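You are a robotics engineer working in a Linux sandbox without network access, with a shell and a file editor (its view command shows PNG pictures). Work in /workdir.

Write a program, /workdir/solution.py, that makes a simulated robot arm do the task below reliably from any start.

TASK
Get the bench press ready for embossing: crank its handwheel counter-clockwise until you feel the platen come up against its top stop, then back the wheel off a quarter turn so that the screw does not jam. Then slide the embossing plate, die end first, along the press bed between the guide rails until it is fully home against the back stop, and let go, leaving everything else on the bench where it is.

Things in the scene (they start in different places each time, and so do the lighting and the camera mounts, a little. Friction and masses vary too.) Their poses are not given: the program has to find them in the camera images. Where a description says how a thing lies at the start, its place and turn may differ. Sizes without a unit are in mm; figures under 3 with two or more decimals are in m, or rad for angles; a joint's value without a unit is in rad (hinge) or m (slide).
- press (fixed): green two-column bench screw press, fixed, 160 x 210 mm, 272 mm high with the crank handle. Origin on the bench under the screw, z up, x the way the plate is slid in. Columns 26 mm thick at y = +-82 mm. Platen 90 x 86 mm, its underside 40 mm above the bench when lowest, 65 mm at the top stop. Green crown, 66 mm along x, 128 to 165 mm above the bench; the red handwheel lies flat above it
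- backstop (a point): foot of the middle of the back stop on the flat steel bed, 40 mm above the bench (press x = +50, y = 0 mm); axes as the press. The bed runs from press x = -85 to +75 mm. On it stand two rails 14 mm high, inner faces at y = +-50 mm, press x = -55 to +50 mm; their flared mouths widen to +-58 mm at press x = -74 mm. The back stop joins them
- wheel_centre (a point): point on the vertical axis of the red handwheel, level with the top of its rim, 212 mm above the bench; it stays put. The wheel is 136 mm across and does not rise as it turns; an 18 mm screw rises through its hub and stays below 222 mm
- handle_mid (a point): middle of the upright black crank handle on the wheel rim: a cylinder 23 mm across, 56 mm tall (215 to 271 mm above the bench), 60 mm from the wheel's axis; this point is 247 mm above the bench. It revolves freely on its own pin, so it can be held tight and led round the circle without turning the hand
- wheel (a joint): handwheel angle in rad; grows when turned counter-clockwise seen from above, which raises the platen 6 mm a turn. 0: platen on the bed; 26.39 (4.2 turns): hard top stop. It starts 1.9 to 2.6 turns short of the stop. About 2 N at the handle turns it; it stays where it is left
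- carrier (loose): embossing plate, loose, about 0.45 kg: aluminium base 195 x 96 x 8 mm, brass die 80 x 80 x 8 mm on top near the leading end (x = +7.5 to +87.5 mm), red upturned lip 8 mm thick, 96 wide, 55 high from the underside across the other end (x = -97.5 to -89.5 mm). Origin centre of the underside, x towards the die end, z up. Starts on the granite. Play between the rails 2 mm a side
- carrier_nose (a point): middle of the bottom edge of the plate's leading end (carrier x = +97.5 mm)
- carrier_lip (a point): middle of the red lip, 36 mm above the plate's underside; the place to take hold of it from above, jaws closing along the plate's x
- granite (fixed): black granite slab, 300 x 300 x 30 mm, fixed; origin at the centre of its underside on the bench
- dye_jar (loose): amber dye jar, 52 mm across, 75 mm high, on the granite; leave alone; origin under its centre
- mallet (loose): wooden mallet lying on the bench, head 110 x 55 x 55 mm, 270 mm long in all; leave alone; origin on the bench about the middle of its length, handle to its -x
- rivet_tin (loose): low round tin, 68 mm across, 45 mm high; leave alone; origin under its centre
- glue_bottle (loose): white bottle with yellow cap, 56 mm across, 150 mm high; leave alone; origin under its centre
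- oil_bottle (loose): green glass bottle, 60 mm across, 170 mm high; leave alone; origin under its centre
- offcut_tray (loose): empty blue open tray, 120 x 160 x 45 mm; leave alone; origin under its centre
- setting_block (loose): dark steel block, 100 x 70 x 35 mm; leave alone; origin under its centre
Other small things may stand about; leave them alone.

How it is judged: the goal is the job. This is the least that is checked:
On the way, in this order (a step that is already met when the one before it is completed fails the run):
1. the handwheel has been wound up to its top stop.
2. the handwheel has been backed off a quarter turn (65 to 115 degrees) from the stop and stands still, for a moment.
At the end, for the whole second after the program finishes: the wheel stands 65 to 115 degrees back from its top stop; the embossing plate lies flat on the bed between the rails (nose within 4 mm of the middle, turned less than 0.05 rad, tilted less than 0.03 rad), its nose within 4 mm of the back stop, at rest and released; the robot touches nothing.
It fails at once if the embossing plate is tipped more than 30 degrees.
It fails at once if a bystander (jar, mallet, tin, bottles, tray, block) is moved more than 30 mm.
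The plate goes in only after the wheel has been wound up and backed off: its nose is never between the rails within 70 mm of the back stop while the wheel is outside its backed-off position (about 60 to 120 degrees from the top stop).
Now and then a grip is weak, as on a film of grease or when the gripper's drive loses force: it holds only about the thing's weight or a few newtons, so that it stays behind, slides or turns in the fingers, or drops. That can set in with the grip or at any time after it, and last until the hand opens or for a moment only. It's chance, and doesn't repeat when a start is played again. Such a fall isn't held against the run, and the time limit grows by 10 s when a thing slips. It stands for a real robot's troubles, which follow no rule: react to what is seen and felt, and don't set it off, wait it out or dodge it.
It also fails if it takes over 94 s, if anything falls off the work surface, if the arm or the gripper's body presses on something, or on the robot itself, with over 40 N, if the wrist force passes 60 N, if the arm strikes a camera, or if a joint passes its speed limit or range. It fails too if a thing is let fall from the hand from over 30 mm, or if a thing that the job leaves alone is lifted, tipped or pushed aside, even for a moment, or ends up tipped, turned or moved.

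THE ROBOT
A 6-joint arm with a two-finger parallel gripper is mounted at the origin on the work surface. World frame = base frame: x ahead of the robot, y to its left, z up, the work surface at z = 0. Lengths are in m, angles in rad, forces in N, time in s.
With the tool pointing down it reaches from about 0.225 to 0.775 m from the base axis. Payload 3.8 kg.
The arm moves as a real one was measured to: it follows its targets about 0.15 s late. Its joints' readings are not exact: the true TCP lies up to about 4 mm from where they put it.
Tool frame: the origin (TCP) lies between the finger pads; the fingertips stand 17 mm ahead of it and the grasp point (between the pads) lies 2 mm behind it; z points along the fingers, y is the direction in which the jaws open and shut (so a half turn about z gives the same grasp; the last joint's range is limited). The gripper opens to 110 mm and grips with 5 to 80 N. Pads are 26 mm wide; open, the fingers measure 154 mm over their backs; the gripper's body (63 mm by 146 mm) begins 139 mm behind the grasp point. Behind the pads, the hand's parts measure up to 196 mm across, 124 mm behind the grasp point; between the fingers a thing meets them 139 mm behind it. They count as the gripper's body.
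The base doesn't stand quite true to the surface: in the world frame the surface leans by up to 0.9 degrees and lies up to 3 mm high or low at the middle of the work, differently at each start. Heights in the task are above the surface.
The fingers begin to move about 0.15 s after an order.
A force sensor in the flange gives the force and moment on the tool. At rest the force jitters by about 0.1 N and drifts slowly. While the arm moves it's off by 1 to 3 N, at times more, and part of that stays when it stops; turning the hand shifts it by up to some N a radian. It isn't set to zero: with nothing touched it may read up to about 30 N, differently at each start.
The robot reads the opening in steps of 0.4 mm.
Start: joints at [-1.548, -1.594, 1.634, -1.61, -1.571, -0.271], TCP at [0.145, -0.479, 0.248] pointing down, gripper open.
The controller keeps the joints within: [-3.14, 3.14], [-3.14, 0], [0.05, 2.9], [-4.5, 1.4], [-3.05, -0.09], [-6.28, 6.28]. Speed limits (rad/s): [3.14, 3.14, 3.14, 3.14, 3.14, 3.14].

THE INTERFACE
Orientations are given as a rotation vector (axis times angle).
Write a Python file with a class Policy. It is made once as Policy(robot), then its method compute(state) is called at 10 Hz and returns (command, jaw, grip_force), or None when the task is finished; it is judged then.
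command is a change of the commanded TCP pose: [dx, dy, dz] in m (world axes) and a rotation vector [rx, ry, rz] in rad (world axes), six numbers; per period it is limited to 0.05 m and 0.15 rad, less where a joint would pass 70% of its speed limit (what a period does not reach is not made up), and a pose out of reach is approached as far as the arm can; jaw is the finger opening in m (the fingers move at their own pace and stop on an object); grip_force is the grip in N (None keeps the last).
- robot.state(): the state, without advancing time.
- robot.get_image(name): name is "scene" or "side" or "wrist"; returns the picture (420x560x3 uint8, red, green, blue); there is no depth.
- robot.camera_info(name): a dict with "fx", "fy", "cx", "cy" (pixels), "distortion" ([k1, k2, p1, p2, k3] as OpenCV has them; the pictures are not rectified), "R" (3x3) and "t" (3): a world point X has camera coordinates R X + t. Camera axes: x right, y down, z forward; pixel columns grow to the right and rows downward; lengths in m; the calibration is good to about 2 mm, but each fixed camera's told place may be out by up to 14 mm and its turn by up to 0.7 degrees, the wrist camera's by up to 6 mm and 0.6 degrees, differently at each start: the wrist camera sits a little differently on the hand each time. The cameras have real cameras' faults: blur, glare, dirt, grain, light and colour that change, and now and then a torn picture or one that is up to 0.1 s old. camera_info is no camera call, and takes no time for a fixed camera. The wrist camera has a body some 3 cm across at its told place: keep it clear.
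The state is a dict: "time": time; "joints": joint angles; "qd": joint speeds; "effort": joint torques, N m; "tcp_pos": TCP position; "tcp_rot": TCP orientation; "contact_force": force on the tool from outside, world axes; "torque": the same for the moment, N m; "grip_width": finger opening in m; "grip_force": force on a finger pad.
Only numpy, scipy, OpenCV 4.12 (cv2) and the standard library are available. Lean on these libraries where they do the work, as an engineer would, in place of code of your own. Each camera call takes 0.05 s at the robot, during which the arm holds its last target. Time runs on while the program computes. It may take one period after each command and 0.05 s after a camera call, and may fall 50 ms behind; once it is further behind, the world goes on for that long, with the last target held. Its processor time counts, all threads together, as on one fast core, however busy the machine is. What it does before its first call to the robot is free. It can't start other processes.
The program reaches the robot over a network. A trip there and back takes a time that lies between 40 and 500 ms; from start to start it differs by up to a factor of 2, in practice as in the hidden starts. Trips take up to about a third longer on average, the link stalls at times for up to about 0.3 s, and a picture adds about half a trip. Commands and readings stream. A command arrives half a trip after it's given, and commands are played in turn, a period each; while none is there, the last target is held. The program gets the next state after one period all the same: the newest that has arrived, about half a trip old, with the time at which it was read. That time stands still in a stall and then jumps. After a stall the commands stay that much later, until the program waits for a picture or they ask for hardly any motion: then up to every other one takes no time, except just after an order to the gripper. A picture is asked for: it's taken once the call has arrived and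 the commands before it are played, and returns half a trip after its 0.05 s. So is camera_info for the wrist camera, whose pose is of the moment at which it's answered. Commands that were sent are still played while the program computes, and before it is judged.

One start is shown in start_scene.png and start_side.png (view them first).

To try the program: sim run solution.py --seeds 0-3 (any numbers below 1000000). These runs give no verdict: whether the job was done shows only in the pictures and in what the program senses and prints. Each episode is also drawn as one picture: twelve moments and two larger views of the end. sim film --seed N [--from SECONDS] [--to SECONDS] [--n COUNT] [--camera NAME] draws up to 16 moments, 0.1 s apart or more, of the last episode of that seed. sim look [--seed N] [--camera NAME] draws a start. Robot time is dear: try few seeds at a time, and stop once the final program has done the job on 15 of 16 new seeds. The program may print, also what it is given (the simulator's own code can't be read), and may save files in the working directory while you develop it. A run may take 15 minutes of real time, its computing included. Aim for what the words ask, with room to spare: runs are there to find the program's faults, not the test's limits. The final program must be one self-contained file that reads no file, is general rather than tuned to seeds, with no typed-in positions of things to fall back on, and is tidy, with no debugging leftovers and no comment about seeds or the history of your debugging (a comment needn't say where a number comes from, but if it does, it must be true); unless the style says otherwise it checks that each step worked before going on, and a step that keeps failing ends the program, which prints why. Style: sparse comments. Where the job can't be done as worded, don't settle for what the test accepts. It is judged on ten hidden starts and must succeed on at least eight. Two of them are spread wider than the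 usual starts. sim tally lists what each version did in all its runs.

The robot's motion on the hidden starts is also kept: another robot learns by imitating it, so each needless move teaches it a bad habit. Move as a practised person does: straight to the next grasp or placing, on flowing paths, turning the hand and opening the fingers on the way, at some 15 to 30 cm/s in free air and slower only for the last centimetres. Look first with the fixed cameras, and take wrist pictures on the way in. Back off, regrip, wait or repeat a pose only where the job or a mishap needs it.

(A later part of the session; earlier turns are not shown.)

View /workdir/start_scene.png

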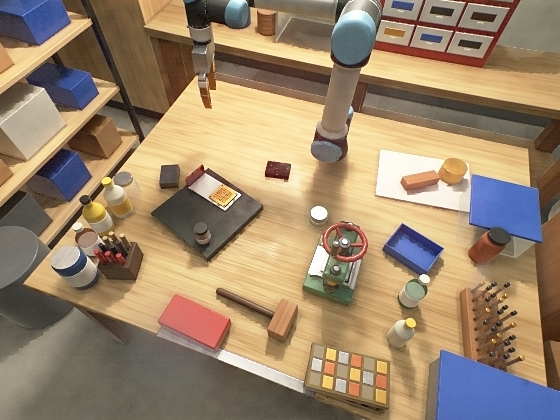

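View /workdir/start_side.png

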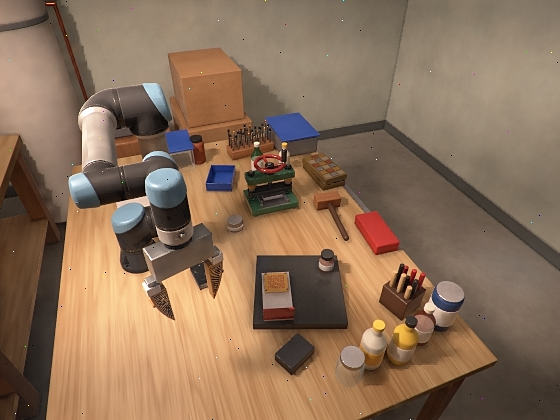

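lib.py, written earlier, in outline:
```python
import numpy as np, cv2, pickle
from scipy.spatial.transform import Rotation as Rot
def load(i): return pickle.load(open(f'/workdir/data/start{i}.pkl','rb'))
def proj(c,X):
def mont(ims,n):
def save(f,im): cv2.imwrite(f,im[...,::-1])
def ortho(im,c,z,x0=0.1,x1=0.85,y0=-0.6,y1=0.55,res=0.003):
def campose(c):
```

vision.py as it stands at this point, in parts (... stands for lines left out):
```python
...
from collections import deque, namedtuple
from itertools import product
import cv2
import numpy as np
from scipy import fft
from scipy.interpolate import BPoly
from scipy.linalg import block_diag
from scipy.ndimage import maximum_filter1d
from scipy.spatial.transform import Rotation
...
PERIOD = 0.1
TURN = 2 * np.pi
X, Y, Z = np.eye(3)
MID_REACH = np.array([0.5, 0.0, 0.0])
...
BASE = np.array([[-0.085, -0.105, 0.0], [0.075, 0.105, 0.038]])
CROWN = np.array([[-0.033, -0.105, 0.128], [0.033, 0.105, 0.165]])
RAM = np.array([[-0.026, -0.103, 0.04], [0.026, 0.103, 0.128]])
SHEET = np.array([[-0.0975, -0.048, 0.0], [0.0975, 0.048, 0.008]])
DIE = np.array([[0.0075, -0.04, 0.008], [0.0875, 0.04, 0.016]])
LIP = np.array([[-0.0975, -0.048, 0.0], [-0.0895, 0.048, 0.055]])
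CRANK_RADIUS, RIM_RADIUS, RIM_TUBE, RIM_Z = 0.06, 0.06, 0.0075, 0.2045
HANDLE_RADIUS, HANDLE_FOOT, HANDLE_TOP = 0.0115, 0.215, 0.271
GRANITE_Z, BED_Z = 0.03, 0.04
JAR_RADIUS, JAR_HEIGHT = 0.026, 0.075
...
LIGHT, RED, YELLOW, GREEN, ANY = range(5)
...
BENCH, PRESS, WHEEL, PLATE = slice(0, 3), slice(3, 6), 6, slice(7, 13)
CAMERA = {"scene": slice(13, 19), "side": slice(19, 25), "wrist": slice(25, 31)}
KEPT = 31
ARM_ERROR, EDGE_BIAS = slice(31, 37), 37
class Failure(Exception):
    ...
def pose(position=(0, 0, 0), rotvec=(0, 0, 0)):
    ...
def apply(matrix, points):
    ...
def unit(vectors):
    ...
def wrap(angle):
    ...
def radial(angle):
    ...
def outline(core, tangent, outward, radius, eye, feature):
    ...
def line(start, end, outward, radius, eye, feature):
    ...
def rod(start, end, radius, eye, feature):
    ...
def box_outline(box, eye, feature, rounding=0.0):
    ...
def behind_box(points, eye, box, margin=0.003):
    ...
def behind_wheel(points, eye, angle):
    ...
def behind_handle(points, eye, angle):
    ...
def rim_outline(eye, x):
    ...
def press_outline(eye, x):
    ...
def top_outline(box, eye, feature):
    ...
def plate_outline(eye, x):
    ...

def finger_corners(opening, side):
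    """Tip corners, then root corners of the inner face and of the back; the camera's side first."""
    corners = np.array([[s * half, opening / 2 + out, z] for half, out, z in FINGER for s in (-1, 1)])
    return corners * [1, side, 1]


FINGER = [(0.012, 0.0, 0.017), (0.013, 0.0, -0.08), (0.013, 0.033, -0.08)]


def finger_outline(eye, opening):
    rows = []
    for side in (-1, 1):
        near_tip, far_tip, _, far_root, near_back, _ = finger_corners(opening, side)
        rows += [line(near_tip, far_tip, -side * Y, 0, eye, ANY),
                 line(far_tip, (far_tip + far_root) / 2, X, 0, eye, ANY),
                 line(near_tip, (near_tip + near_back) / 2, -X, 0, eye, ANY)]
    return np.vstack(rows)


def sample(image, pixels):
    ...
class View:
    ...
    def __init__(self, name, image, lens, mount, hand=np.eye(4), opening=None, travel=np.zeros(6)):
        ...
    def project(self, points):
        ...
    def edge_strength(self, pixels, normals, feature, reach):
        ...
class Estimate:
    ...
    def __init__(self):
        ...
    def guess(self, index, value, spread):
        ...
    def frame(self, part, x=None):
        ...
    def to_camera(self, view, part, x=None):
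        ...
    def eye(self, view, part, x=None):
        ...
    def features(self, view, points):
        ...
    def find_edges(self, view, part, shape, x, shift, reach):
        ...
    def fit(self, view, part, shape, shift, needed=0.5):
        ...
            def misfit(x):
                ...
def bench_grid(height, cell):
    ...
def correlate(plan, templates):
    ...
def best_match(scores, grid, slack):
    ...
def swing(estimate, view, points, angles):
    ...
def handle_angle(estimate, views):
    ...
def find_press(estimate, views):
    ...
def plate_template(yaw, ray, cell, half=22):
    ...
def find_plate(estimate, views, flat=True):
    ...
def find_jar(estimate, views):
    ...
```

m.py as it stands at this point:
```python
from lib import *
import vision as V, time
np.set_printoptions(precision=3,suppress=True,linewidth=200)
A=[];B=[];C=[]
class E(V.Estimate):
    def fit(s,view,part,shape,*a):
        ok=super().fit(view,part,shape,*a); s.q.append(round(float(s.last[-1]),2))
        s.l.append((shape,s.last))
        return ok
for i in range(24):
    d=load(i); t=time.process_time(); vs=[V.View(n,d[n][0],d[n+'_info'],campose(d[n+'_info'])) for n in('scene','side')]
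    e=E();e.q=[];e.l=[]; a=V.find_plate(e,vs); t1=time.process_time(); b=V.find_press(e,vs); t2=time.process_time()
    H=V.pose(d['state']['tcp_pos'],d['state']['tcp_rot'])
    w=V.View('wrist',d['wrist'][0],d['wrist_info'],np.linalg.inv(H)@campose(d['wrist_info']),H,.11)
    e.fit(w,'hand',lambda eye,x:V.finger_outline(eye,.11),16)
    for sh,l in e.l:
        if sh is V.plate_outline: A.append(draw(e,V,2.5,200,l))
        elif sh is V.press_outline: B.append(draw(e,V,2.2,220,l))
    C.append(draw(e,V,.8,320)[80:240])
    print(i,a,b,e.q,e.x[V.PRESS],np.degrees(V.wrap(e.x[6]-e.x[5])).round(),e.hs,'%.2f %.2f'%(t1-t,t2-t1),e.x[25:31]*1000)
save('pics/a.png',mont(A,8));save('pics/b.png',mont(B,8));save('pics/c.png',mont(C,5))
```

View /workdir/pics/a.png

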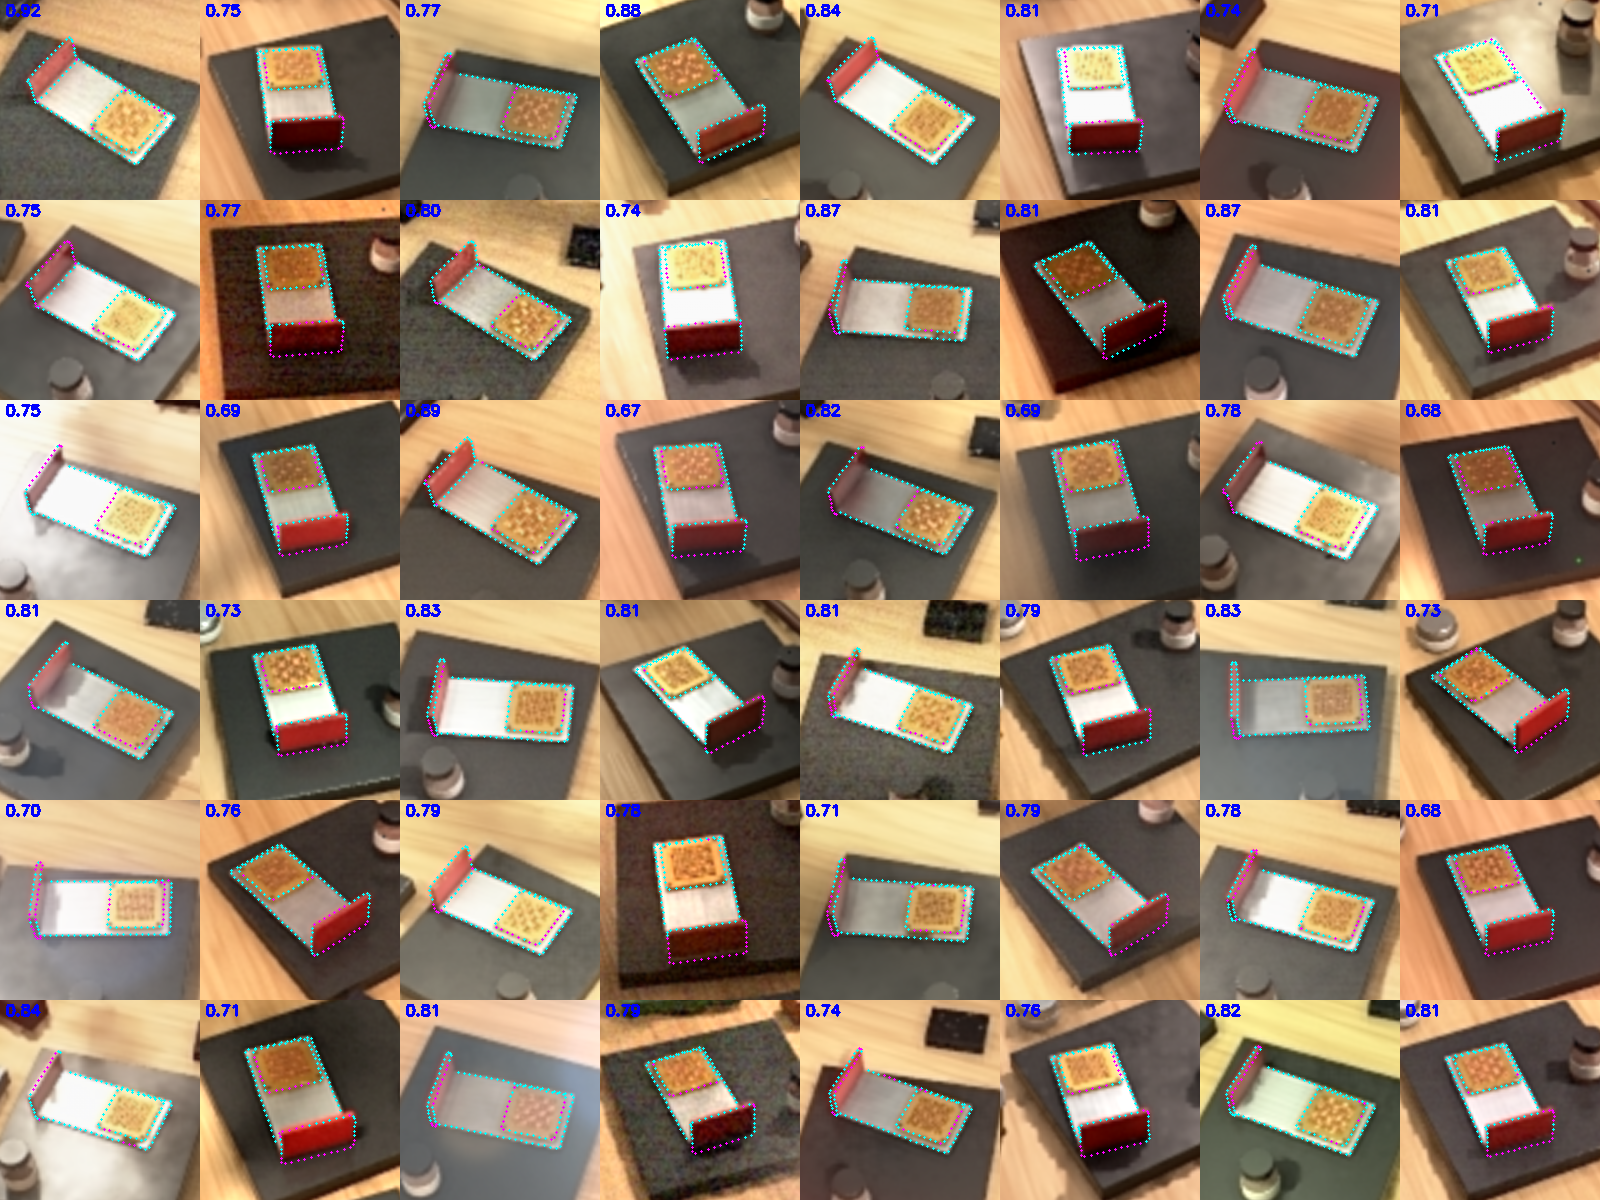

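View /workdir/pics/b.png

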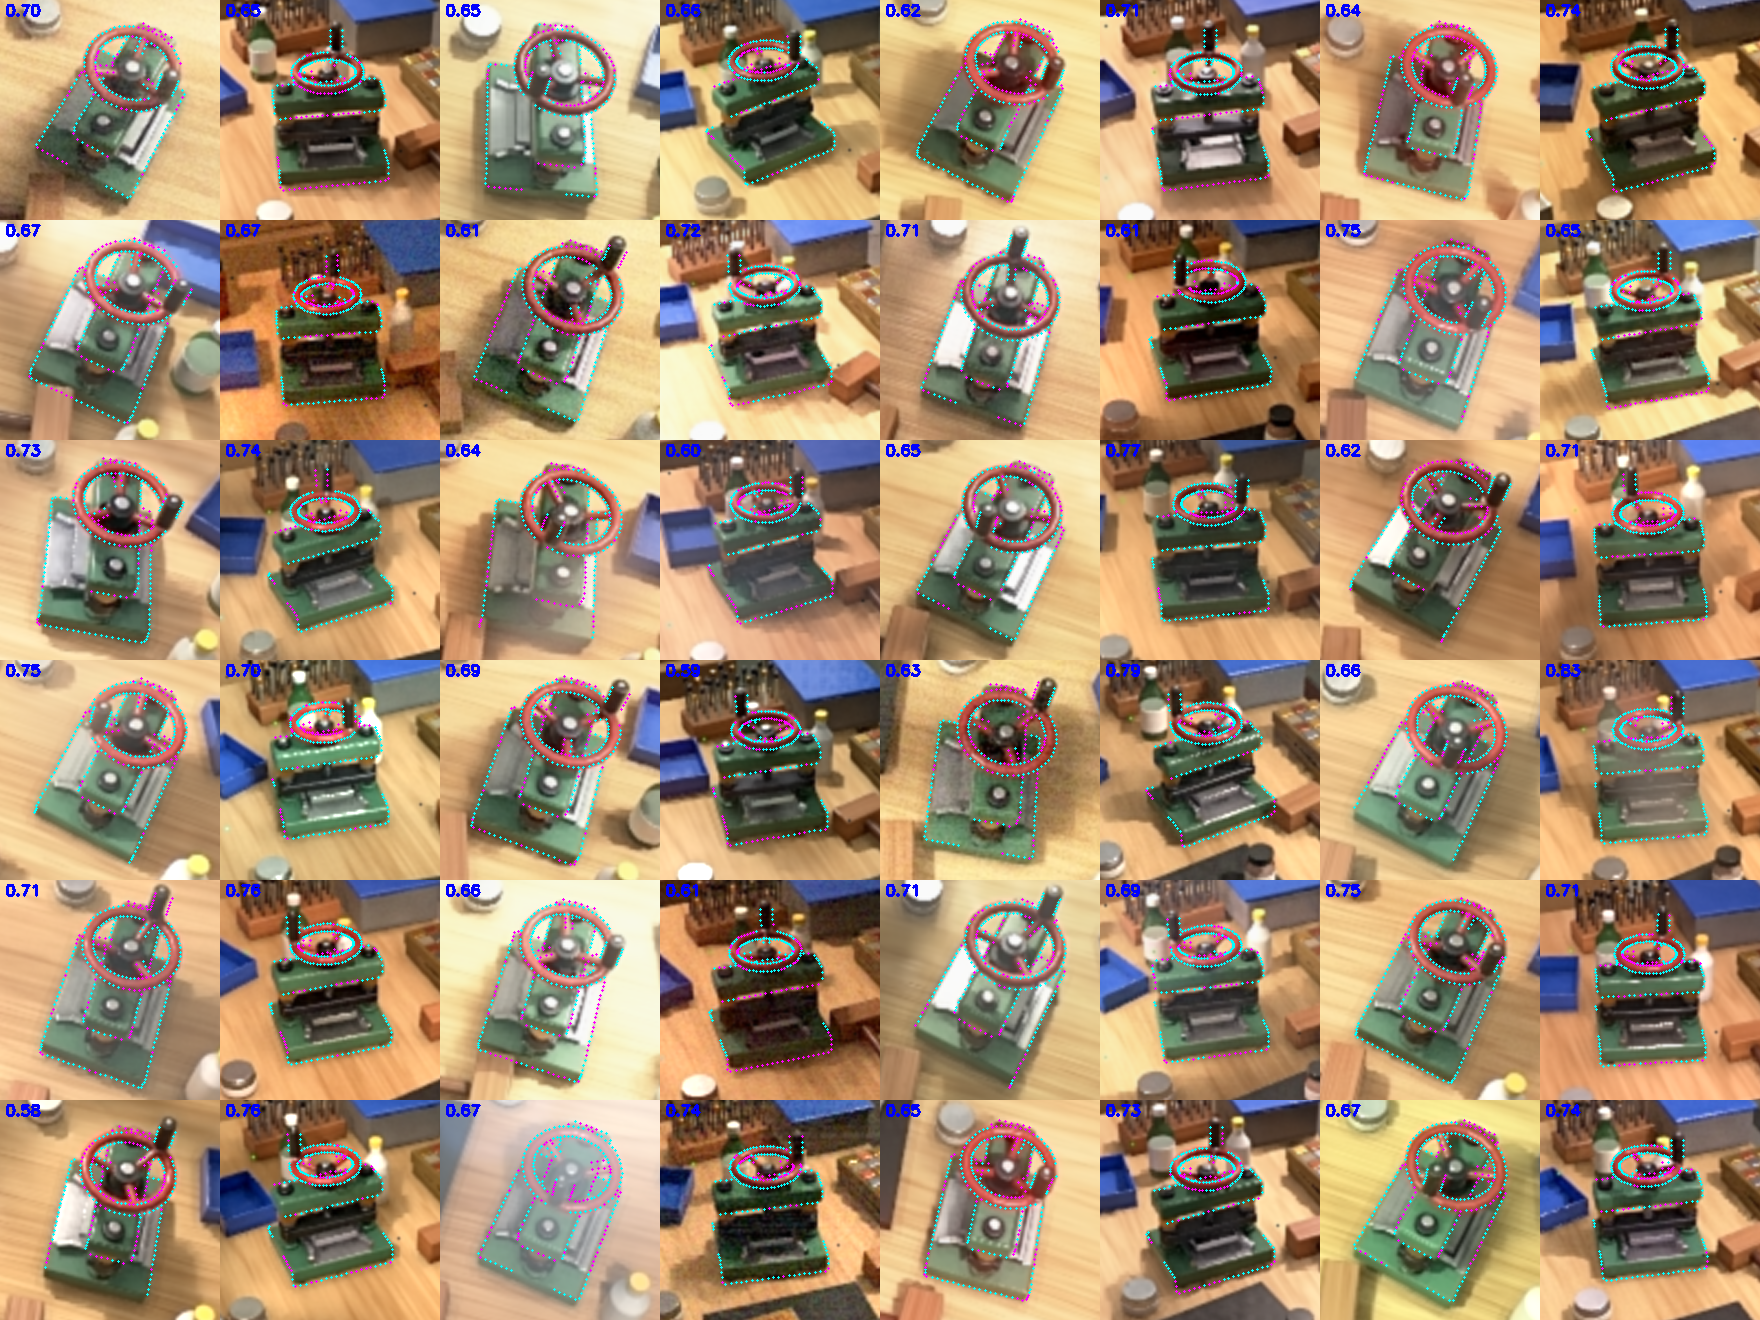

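```bash
cd /workdir; cat > m2.py <<'E'
from lib import *
import vision as V, time
from scipy.optimize import least_squares
np.set_printoptions(precision=2,suppress=True,linewidth=200)
obs=[];C=[]
def segs(F,op=.1104):
    V.FINGER=F; out=[]
    for side in(-1,1):
        a,b,_,d,e,_=V.finger_corners(op,side); out+=[(a,b),(b,(b+d)/2),(a,(a+e)/2)]
    return out
F=V.FINGER
for it in range(2):
  obs=[];C=[]
  for i in range(24):
    d=load(i); e=V.Estimate();H=V.pose(d['state']['tcp_pos'],d['state']['tcp_rot'])
    w=V.View('wrist',d['wrist'][0],d['wrist_info'],np.linalg.inv(H)@campose(d['wrist_info']),H,.11)
    e.fit(w,'hand',lambda eye,x:V.finger_outline(eye,.1104),16)
    view,part,x,points,normals,targets,weight,rest,q=e.last
    C.append(draw(e,V,1,400)[100:300])
    lab=np.argmin([np.linalg.norm(np.cross(points-a,V.unit(b-a)),axis=1) for a,b in segs(F)],0)
    k=(weight>.5)&(abs(rest)<2.5); obs.append((w,lab[k],targets[k],q))
  def mk(p): return [(p[0],p[1],p[2]),(p[3],p[4],-.08),(p[3],p[5],-.08)]
  def res(p):
    S=np.array(segs(mk(p))); r=[(p[2]-.017)/.001*np.ones(1),(p[4:5]-p[1])/.0002]
    for j,(w,lab,t,q) in enumerate(obs):
        m=p[6+6*j:12+6*j]; u=w.project(V.apply(np.linalg.inv(w.mount@V.pose(m[:3],m[3:])),S))
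        n=V.unit(u[:,1]-u[:,0])[:,::-1]*[1,-1]; r+=[((t-u[lab,0])*n[lab]).sum(1),m/([.003]*3+[.005]*3)]
    return np.concatenate(r)
  s=least_squares(res,np.r_[.012,0,.017,.013,0,.033,np.zeros(144)],loss='soft_l1',x_scale=1e-3)
  F=mk(s.x);V.FINGER=F;M=s.x[6:].reshape(-1,6)*1e3
  print(np.array(F)*1e3,M.mean(0),M.std(0),np.std(s.fun),np.array([o[3] for o in obs]))
save('pics/c.png',mont(C,4))
E
OPENBLAS_NUM_THREADS=1 python3 m2.py
```

View /workdir/pics/c.png

```text
[[ 12.92   0.21  16.48]
 [ 13.56   0.18 -80.  ]
 [ 13.56  37.65 -80.  ]] [ 0.77 -0.31 -0.03  0.17  0.44  1.39] [2.21 2.03 2.69 2.54 2.65 3.51] 0.5315895899154914 [0.76 0.85 0.7  0.56 0.77 0.88 0.8  0.76 0.47 0.74 0.9  0.76 0.82 0.72 0.64 0.69 0.94 0.77 0.66 0.92 0.69 0.59 0.79 0.67]
[[ 12.89   0.18  16.35]
 [ 13.69   0.16 -80.  ]
 [ 13.69  43.61 -80.  ]] [ 0.71 -0.53  0.05 -0.15  0.46  1.33] [2.45 2.01 2.89 4.71 3.45 5.87] 0.636599215112724 [0.86 0.87 0.82 0.73 0.76 0.84 0.81 0.71 0.7  0.79 0.81 0.77 0.93 0.75 0.67 0.67 0.93 0.72 0.73 0.88 0.62 0.66 0.67 0.72]
```

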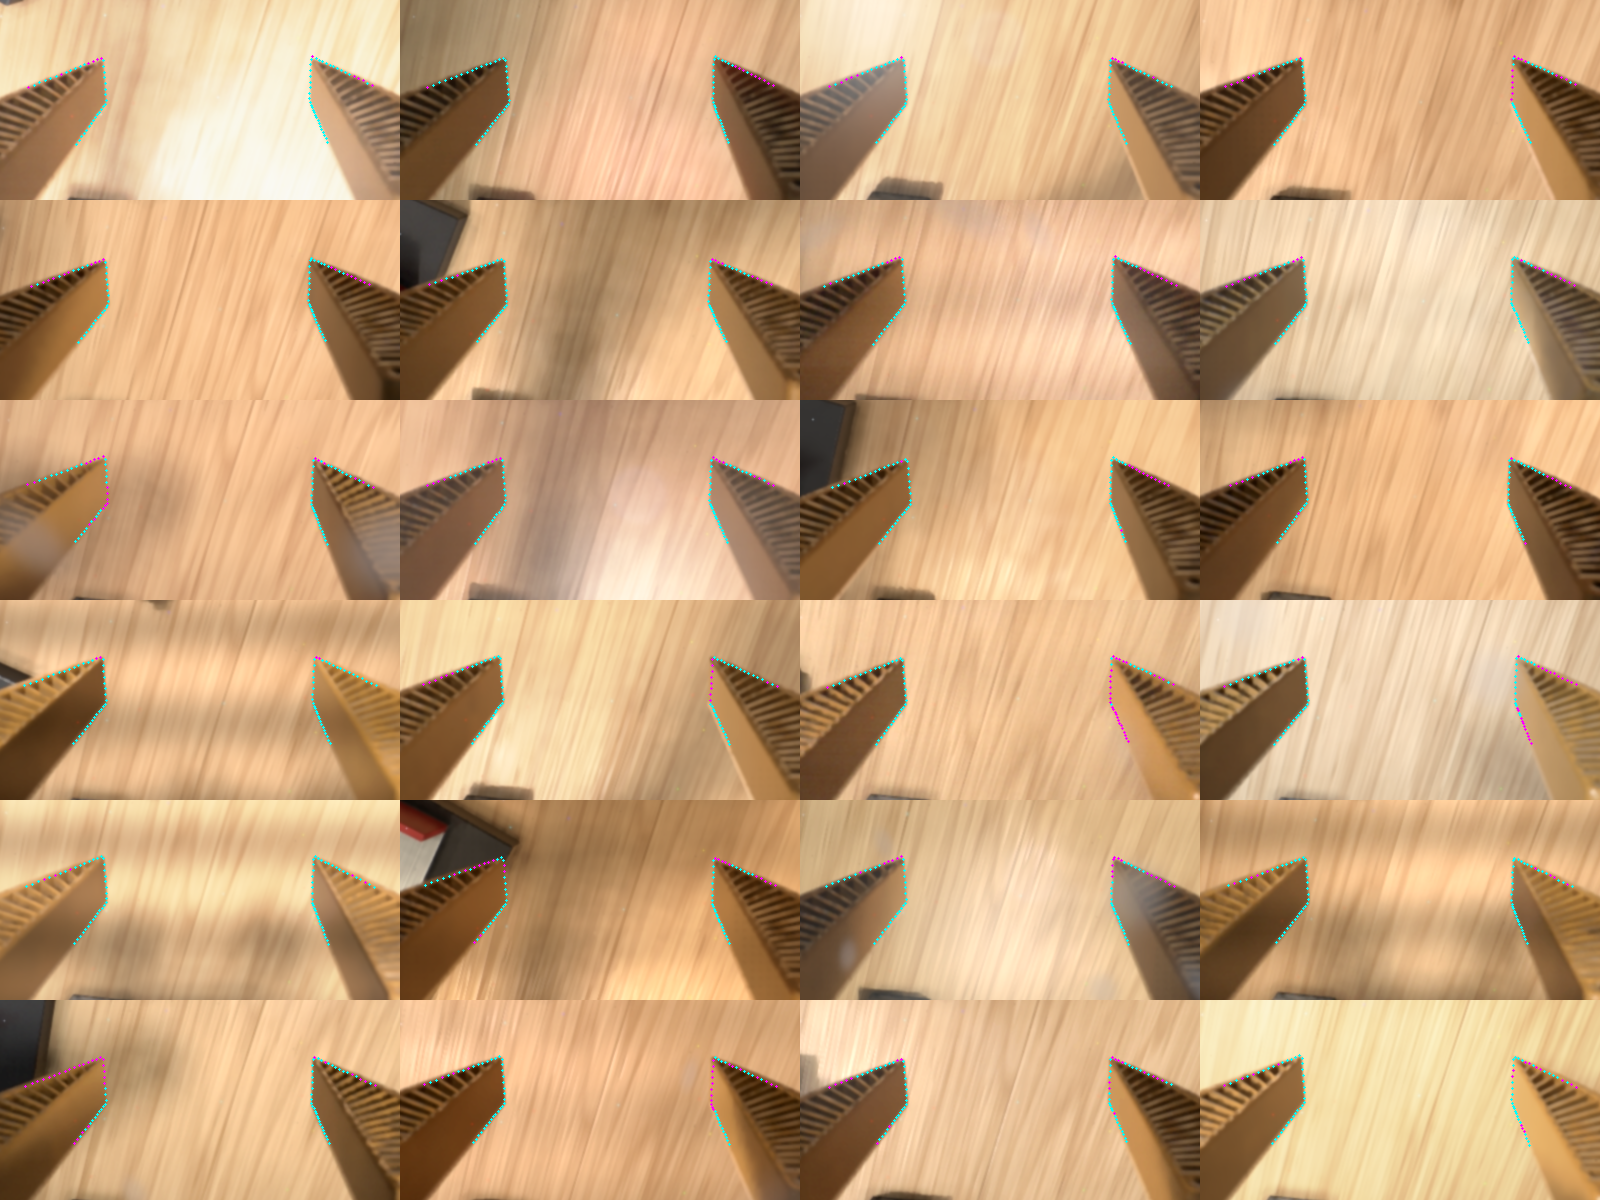

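```bash
cd /workdir; python3 - <<'E'
s=open('vision.py').read()
s=s.replace("FINGER = [(0.012, 0.0, 0.017), (0.013, 0.0, -0.08), (0.013, 0.033, -0.08)]","FINGER = [(0.013, 0.0, 0.017), (0.013, 0.0, -0.08), (0.013, 0.001, 0.017), (0.013, 0.047, -0.08)]")
s=s.replace("near_tip, far_tip, _, far_root, near_back, _ =","near_tip, far_tip, _, far_root, back_tip, _, back_root, _ =").replace("line(near_tip, (near_tip + near_back) / 2","line(back_tip, (back_tip + back_root) / 2")
open('vision.py','w').write(s)
s=open('m2.py').read()
s=s.replace("a,b,_,d,e,_=","a,b,_,d,c,_,e,_=").replace("(a,(a+e)/2)","(c,(c+e)/2)").replace("(p[3],p[5],-.08)]","(p[0],p[-1],p[2]),(p[3],p[5],-.08)]").replace("np.zeros(144)]","np.zeros(145)]").replace("s.x[6:]","s.x[6:-1]").replace("range(2)","range(3)")
s=s.replace("save(","C.append(draw(e,V,3,1600)[500:1100]);save('pics/d.png',C.pop());save(")
open('m2.py','w').write(s)
E
OPENBLAS_NUM_THREADS=1 python3 m2.py
cat > m3.py <<'E'
from lib import *
import vision as V, time, copy
np.set_printoptions(precision=1,suppress=True,linewidth=200)
def wv(im,c,st):
    H=V.pose(st['tcp_pos'],st['tcp_rot']); return V.View('wrist',im,c,np.linalg.inv(H)@campose(c),H,st['grip_width'])
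A=[]
def rep(e): 
    P=e.frame('press');Q=e.frame('plate')
    return V.apply(P,[0,0,.247])*1e3,V.apply(P,[-.05,0,.04])*1e3,np.degrees(e.x[5:7]).round(2).tolist(),V.apply(Q,[-.0935,0,.036])*1e3,round(np.degrees(e.x[12]),2),e.x[:3]*1e3,'%.2f %.2f'%(e.last[-1],e.last[2][-1])
for i in range(4):
    d=load(i); vs=[V.View(n,d[n][0],d[n+'_info'],campose(d[n+'_info'])) for n in('scene','side')]
    e=V.Estimate();V.find_plate(e,vs);V.find_press(e,vs)
    e.fit(wv(d['wrist'][0],d['wrist_info'],d['state']),'hand',lambda eye,x:V.finger_outline(eye,.1104),16)
    S=pickle.load(open(f'data/survey{i}.pkl','rb'))[0]
    print(i,*rep(e))
    for k in range(3):
        f=copy.deepcopy(e);f.fit(wv(*S[k]),'press',V.press_outline,44);print('  one',*rep(f));A.append(draw(f,V,1.7,440))
    for k in (0,1,2,5,6):
        t=time.process_time();e.fit(wv(*S[k]),*(('press',V.press_outline) if k<3 else ('plate',V.plate_outline)),44);print('  seq',*rep(e),round(time.process_time()-t,3))
        if k==5:A.append(draw(e,V,1.7,440))
save('pics/a.png',mont(A,4))
E
OPENBLAS_NUM_THREADS=1 python3 m3.py
```

View /workdir/pics/a.png

View /workdir/pics/d.png

```text
[[ 12.62   0.09  16.28]
 [ 13.46   0.12 -80.  ]
 [ 12.62   1.28  16.28]
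 [ 13.46  46.96 -80.  ]] [ 0.7  -0.59  0.05  0.49  0.69  1.11] [2.3  2.18 2.63 2.32 3.15 5.55] 0.5381336086774531 [1.   0.96 0.94 0.87 1.   0.94 0.99 0.87 0.8  1.   0.86 0.99 0.82 0.81 0.78 0.8  0.87 0.88 0.98 0.92 0.78 0.82 0.84 0.8 ]
[[ 12.65   0.14  16.25]
 [ 13.42   0.16 -80.  ]
 [ 12.65   1.27  16.25]
 [ 13.42  47.09 -80.  ]] [ 0.66 -0.6   0.04  0.47  0.58  0.82] [2.41 2.18 2.82 2.33 3.1  6.05] 0.5529728473469695 [0.92 0.91 0.93 0.86 0.99 0.93 1.   0.9  0.8  1.   0.91 0.99 0.84 0.79 0.78 0.81 0.85 0.91 0.99 0.89 0.82 0.81 0.88 0.77]
[[ 12.63   0.14  16.22]
 [ 13.37   0.14 -80.  ]
 [ 12.63   1.41  16.22]
 [ 13.37  47.27 -80.  ]] [ 0.65 -0.63  0.05  0.46  0.57  0.73] [2.41 2.19 2.84 2.31 3.08 6.05] 0.5542831345370884 [0.93 0.91 0.93 0.86 0.99 0.93 1.   0.89 0.81 1.   0.9  0.99 0.84 0.79 0.8  0.81 0.85 0.91 0.99 0.89 0.84 0.79 0.88 0.78]
0 [562.2 153.4 247.4] [552.1 106.6  39.9] [77.92, 54.0] [ 505.1 -326.8   61.4] 75.12 [-1.3 10.1 -1.9] 1.00 -1.14
  one [575.1 154.2 246.3] [564.3 107.3  38.9] [77.05, 54.0] [ 515.3 -326.2   60.9] 74.78 [-2.2  8.9 -2. ] 0.55 0.18
  one [574.6 151.3 245.4] [564.2 105.1  37.7] [78.02, 54.0] [ 516.7 -328.3   57.9] 74.99 [-3.7 13.4  0.1] 0.65 0.39
  one [573.4 151.9 245.9] [562.7 106.2  38.2] [77.14, 54.0] [ 514.1 -327.5   57.7] 74.83 [-3.5 14.8 -2.2] 0.68 0.34
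  seq [575.1 154.2 246.3] [564.3 107.3  38.9] [77.05, 54.0] [ 515.3 -326.2   60.9] 74.78 [-2.2  8.9 -2. ] 0.55 0.18 0.038
  seq [574.8 152.6 245.5] [564.  105.7  38.1] [77.31, 54.0] [ 515.4 -327.7   60. ] 74.83 [-3.   9.2 -1. ] 0.70 0.31 0.037
  seq [574.1 152.6 246. ] [562.7 106.5  38.4] [77.33, 54.0] [ 514.4 -327.2   58.7] 74.83 [-2.9 13.2  2.1] 0.65 0.40 0.034
  seq [573.9 152.3 246.8] [562.3 105.6  39.3] [77.43, 54.0] [ 515.  -327.8   61.4] 74.64 [-1.5 10.1  3.7] 0.70 0.50 0.032
  seq [573.9 152.3 246.9] [562.3 105.3  39.5] [77.45, 54.0] [ 515.1 -327.9   62.3] 74.6 [-1.2  8.6  3.9] 0.76 -0.04 0.03
1 [572.9 206.6 243.6] [580.1 158.   36.4] [101.24, 328.0] [ 506.8 -394.8   62.1] 94.32 [-3.   2.2 12.4] 0.96 -0.01
  one [572.9 206.6 243.6] [580.1 158.   36.4] [101.24, 328.0] [ 506.8 -394.8   62.1] 94.32 [-3.   2.2 12.4] 0.44 0.06
  one [568.5 207.9 239.2] [574.1 159.5  31.9] [100.4, 328.0] [ 500.5 -393.6   57. ] 94.22 [-7.5  3.8 16.9] 0.78 0.43
  one [568.6 209.2 239.7] [574.8 159.8  32.6] [100.72, 328.0] [ 501.5 -393.2   60.4] 94.26 [-6.1 -1.2 15.2] 0.63 0.23
  seq [572.9 206.6 243.6] [580.1 158.   36.4] [101.24, 328.0] [ 506.8 -394.8   62.1] 94.32 [-3.   2.2 12.4] 0.44 0.06 0.037
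  seq [568.5 207.9 239.2] [574.1 159.5  31.9] [100.4, 328.0] [ 500.5 -393.6   57. ] 94.22 [-7.5  3.8 16.9] 0.78 0.43 0.037
  seq [568.5 208.6 239.2] [574.2 160.5  31.8] [100.28, 328.0] [ 500.4 -392.6   55.9] 94.22 [-7.9  5.5 15.5] 0.67 0.34 0.034
  seq [568.5 208.2 240.5] [573.9 159.2  33.4] [100.47, 328.0] [ 505.5 -391.6   60.4] 94.49 [-5.4  0.7 17.6] 0.90 -0.16 0.033
  seq [568.4 208.2 240.8] [573.9 159.   33.7] [100.48, 328.0] [ 505.5 -391.5   61.3] 94.55 [-5.  -0.2 17.6] 0.72 -0.09 0.03
2 [541.5 166.  245.7] [534.  119.5  38. ] [80.35, 62.0] [ 513.8 -340.    57.8] 73.07 [-3.7 13.3 -4.2] 0.94 -0.15
  one [548.3 156.2 242.7] [538.8 108.3  35.4] [80.14, 62.0] [ 518.1 -350.4   58.6] 72.86 [-5.1  6.3  4.7] 0.60 0.29
  one [547.6 153.7 241. ] [538.  106.4  33.6] [79.92, 62.0] [ 517.2 -352.5   55.3] 72.84 [-7.3  9.5  4.3] 0.58 0.32
  one [545.9 153.5 241.2] [538.1 106.3  33.7] [79.72, 62.0] [ 516.7 -352.8   55. ] 72.89 [-7.6  9.8 -5.4] 0.61 0.56
  seq [548.3 156.2 242.7] [538.8 108.3  35.4] [80.14, 62.0] [ 518.1 -350.4   58.6] 72.86 [-5.1  6.3  4.7] 0.60 0.29 0.037
  seq [548.1 154.6 241.6] [538.3 106.7  34.3] [80.07, 62.0] [ 517.6 -352.    57.5] 72.84 [-6.1  6.4  5.6] 0.59 0.34 0.038
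  seq [547.4 154.7 242.1] [537.8 107.7  34.6] [79.93, 62.0] [ 517.  -351.3   55.7] 72.84 [-6.5 10.9  4. ] 0.58 0.48 0.035
  seq [547.  154.5 242.9] [537.4 106.9  35.5] [79.94, 62.0] [ 512.9 -352.    58.2] 72.64 [-5.1  7.9  4.6] 0.81 -0.30 0.033
  seq [546.9 154.4 243.1] [537.2 106.7  35.8] [79.95, 62.0] [ 512.6 -352.1   58.8] 72.61 [-4.8  7.3  5.1] 0.74 -0.14 0.033
3 [525.9 160.7 241.4] [529.4 111.   34.3] [93.43, 24.0] [ 569.3 -395.6   59.9] 91.57 [-5.8  1.  -2.4] 0.87 -0.14
  one [533.1 153.4 237.7] [536.9 103.7  30.6] [93.19, 24.0] [ 575.8 -402.9   56.3] 91.47 [-9.7  0.9 -5. ] 0.59 0.34
  one [533.2 149.8 237.4] [535.9 100.8  30.2] [92.16, 24.0] [ 573.1 -406.4   54.1] 91.22 [-10.4   4.3  -4. ] 0.71 0.45
  one [530.3 151.7 239.8] [534.2 100.   33.2] [92.31, 24.0] [ 570.9 -406.4   63.7] 91.24 [-6.3 -8.1 -9.4] 0.74 0.16
  seq [533.1 153.4 237.7] [536.9 103.7  30.6] [93.19, 24.0] [ 575.8 -402.9   56.3] 91.47 [-9.7  0.9 -5. ] 0.59 0.34 0.036
  seq [533.3 151.3 237.2] [536.6 102.   30. ] [92.81, 24.0] [ 575.  -404.7   54.5] 91.38 [-10.5   3.3  -3.9] 0.66 0.44 0.037
  seq [532.9 151.4 237.8] [536.9 102.4  30.6] [92.55, 24.0] [ 574.6 -404.6   54.6] 91.35 [-10.2   4.5  -8.2] 0.54 0.22 0.033
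  seq [532.5 151.4 238.9] [536.1 101.8  31.9] [92.54, 24.0] [ 571.3 -402.6   57.4] 91.58 [-8.5  1.7 -6.4] 0.92 -0.22 0.032
  seq [532.5 151.4 239.1] [536.  101.6  32.1] [92.53, 24.0] [ 570.9 -402.5   58. ] 91.56 [-8.3  0.9 -6.2] 0.78 -0.51 0.029
```

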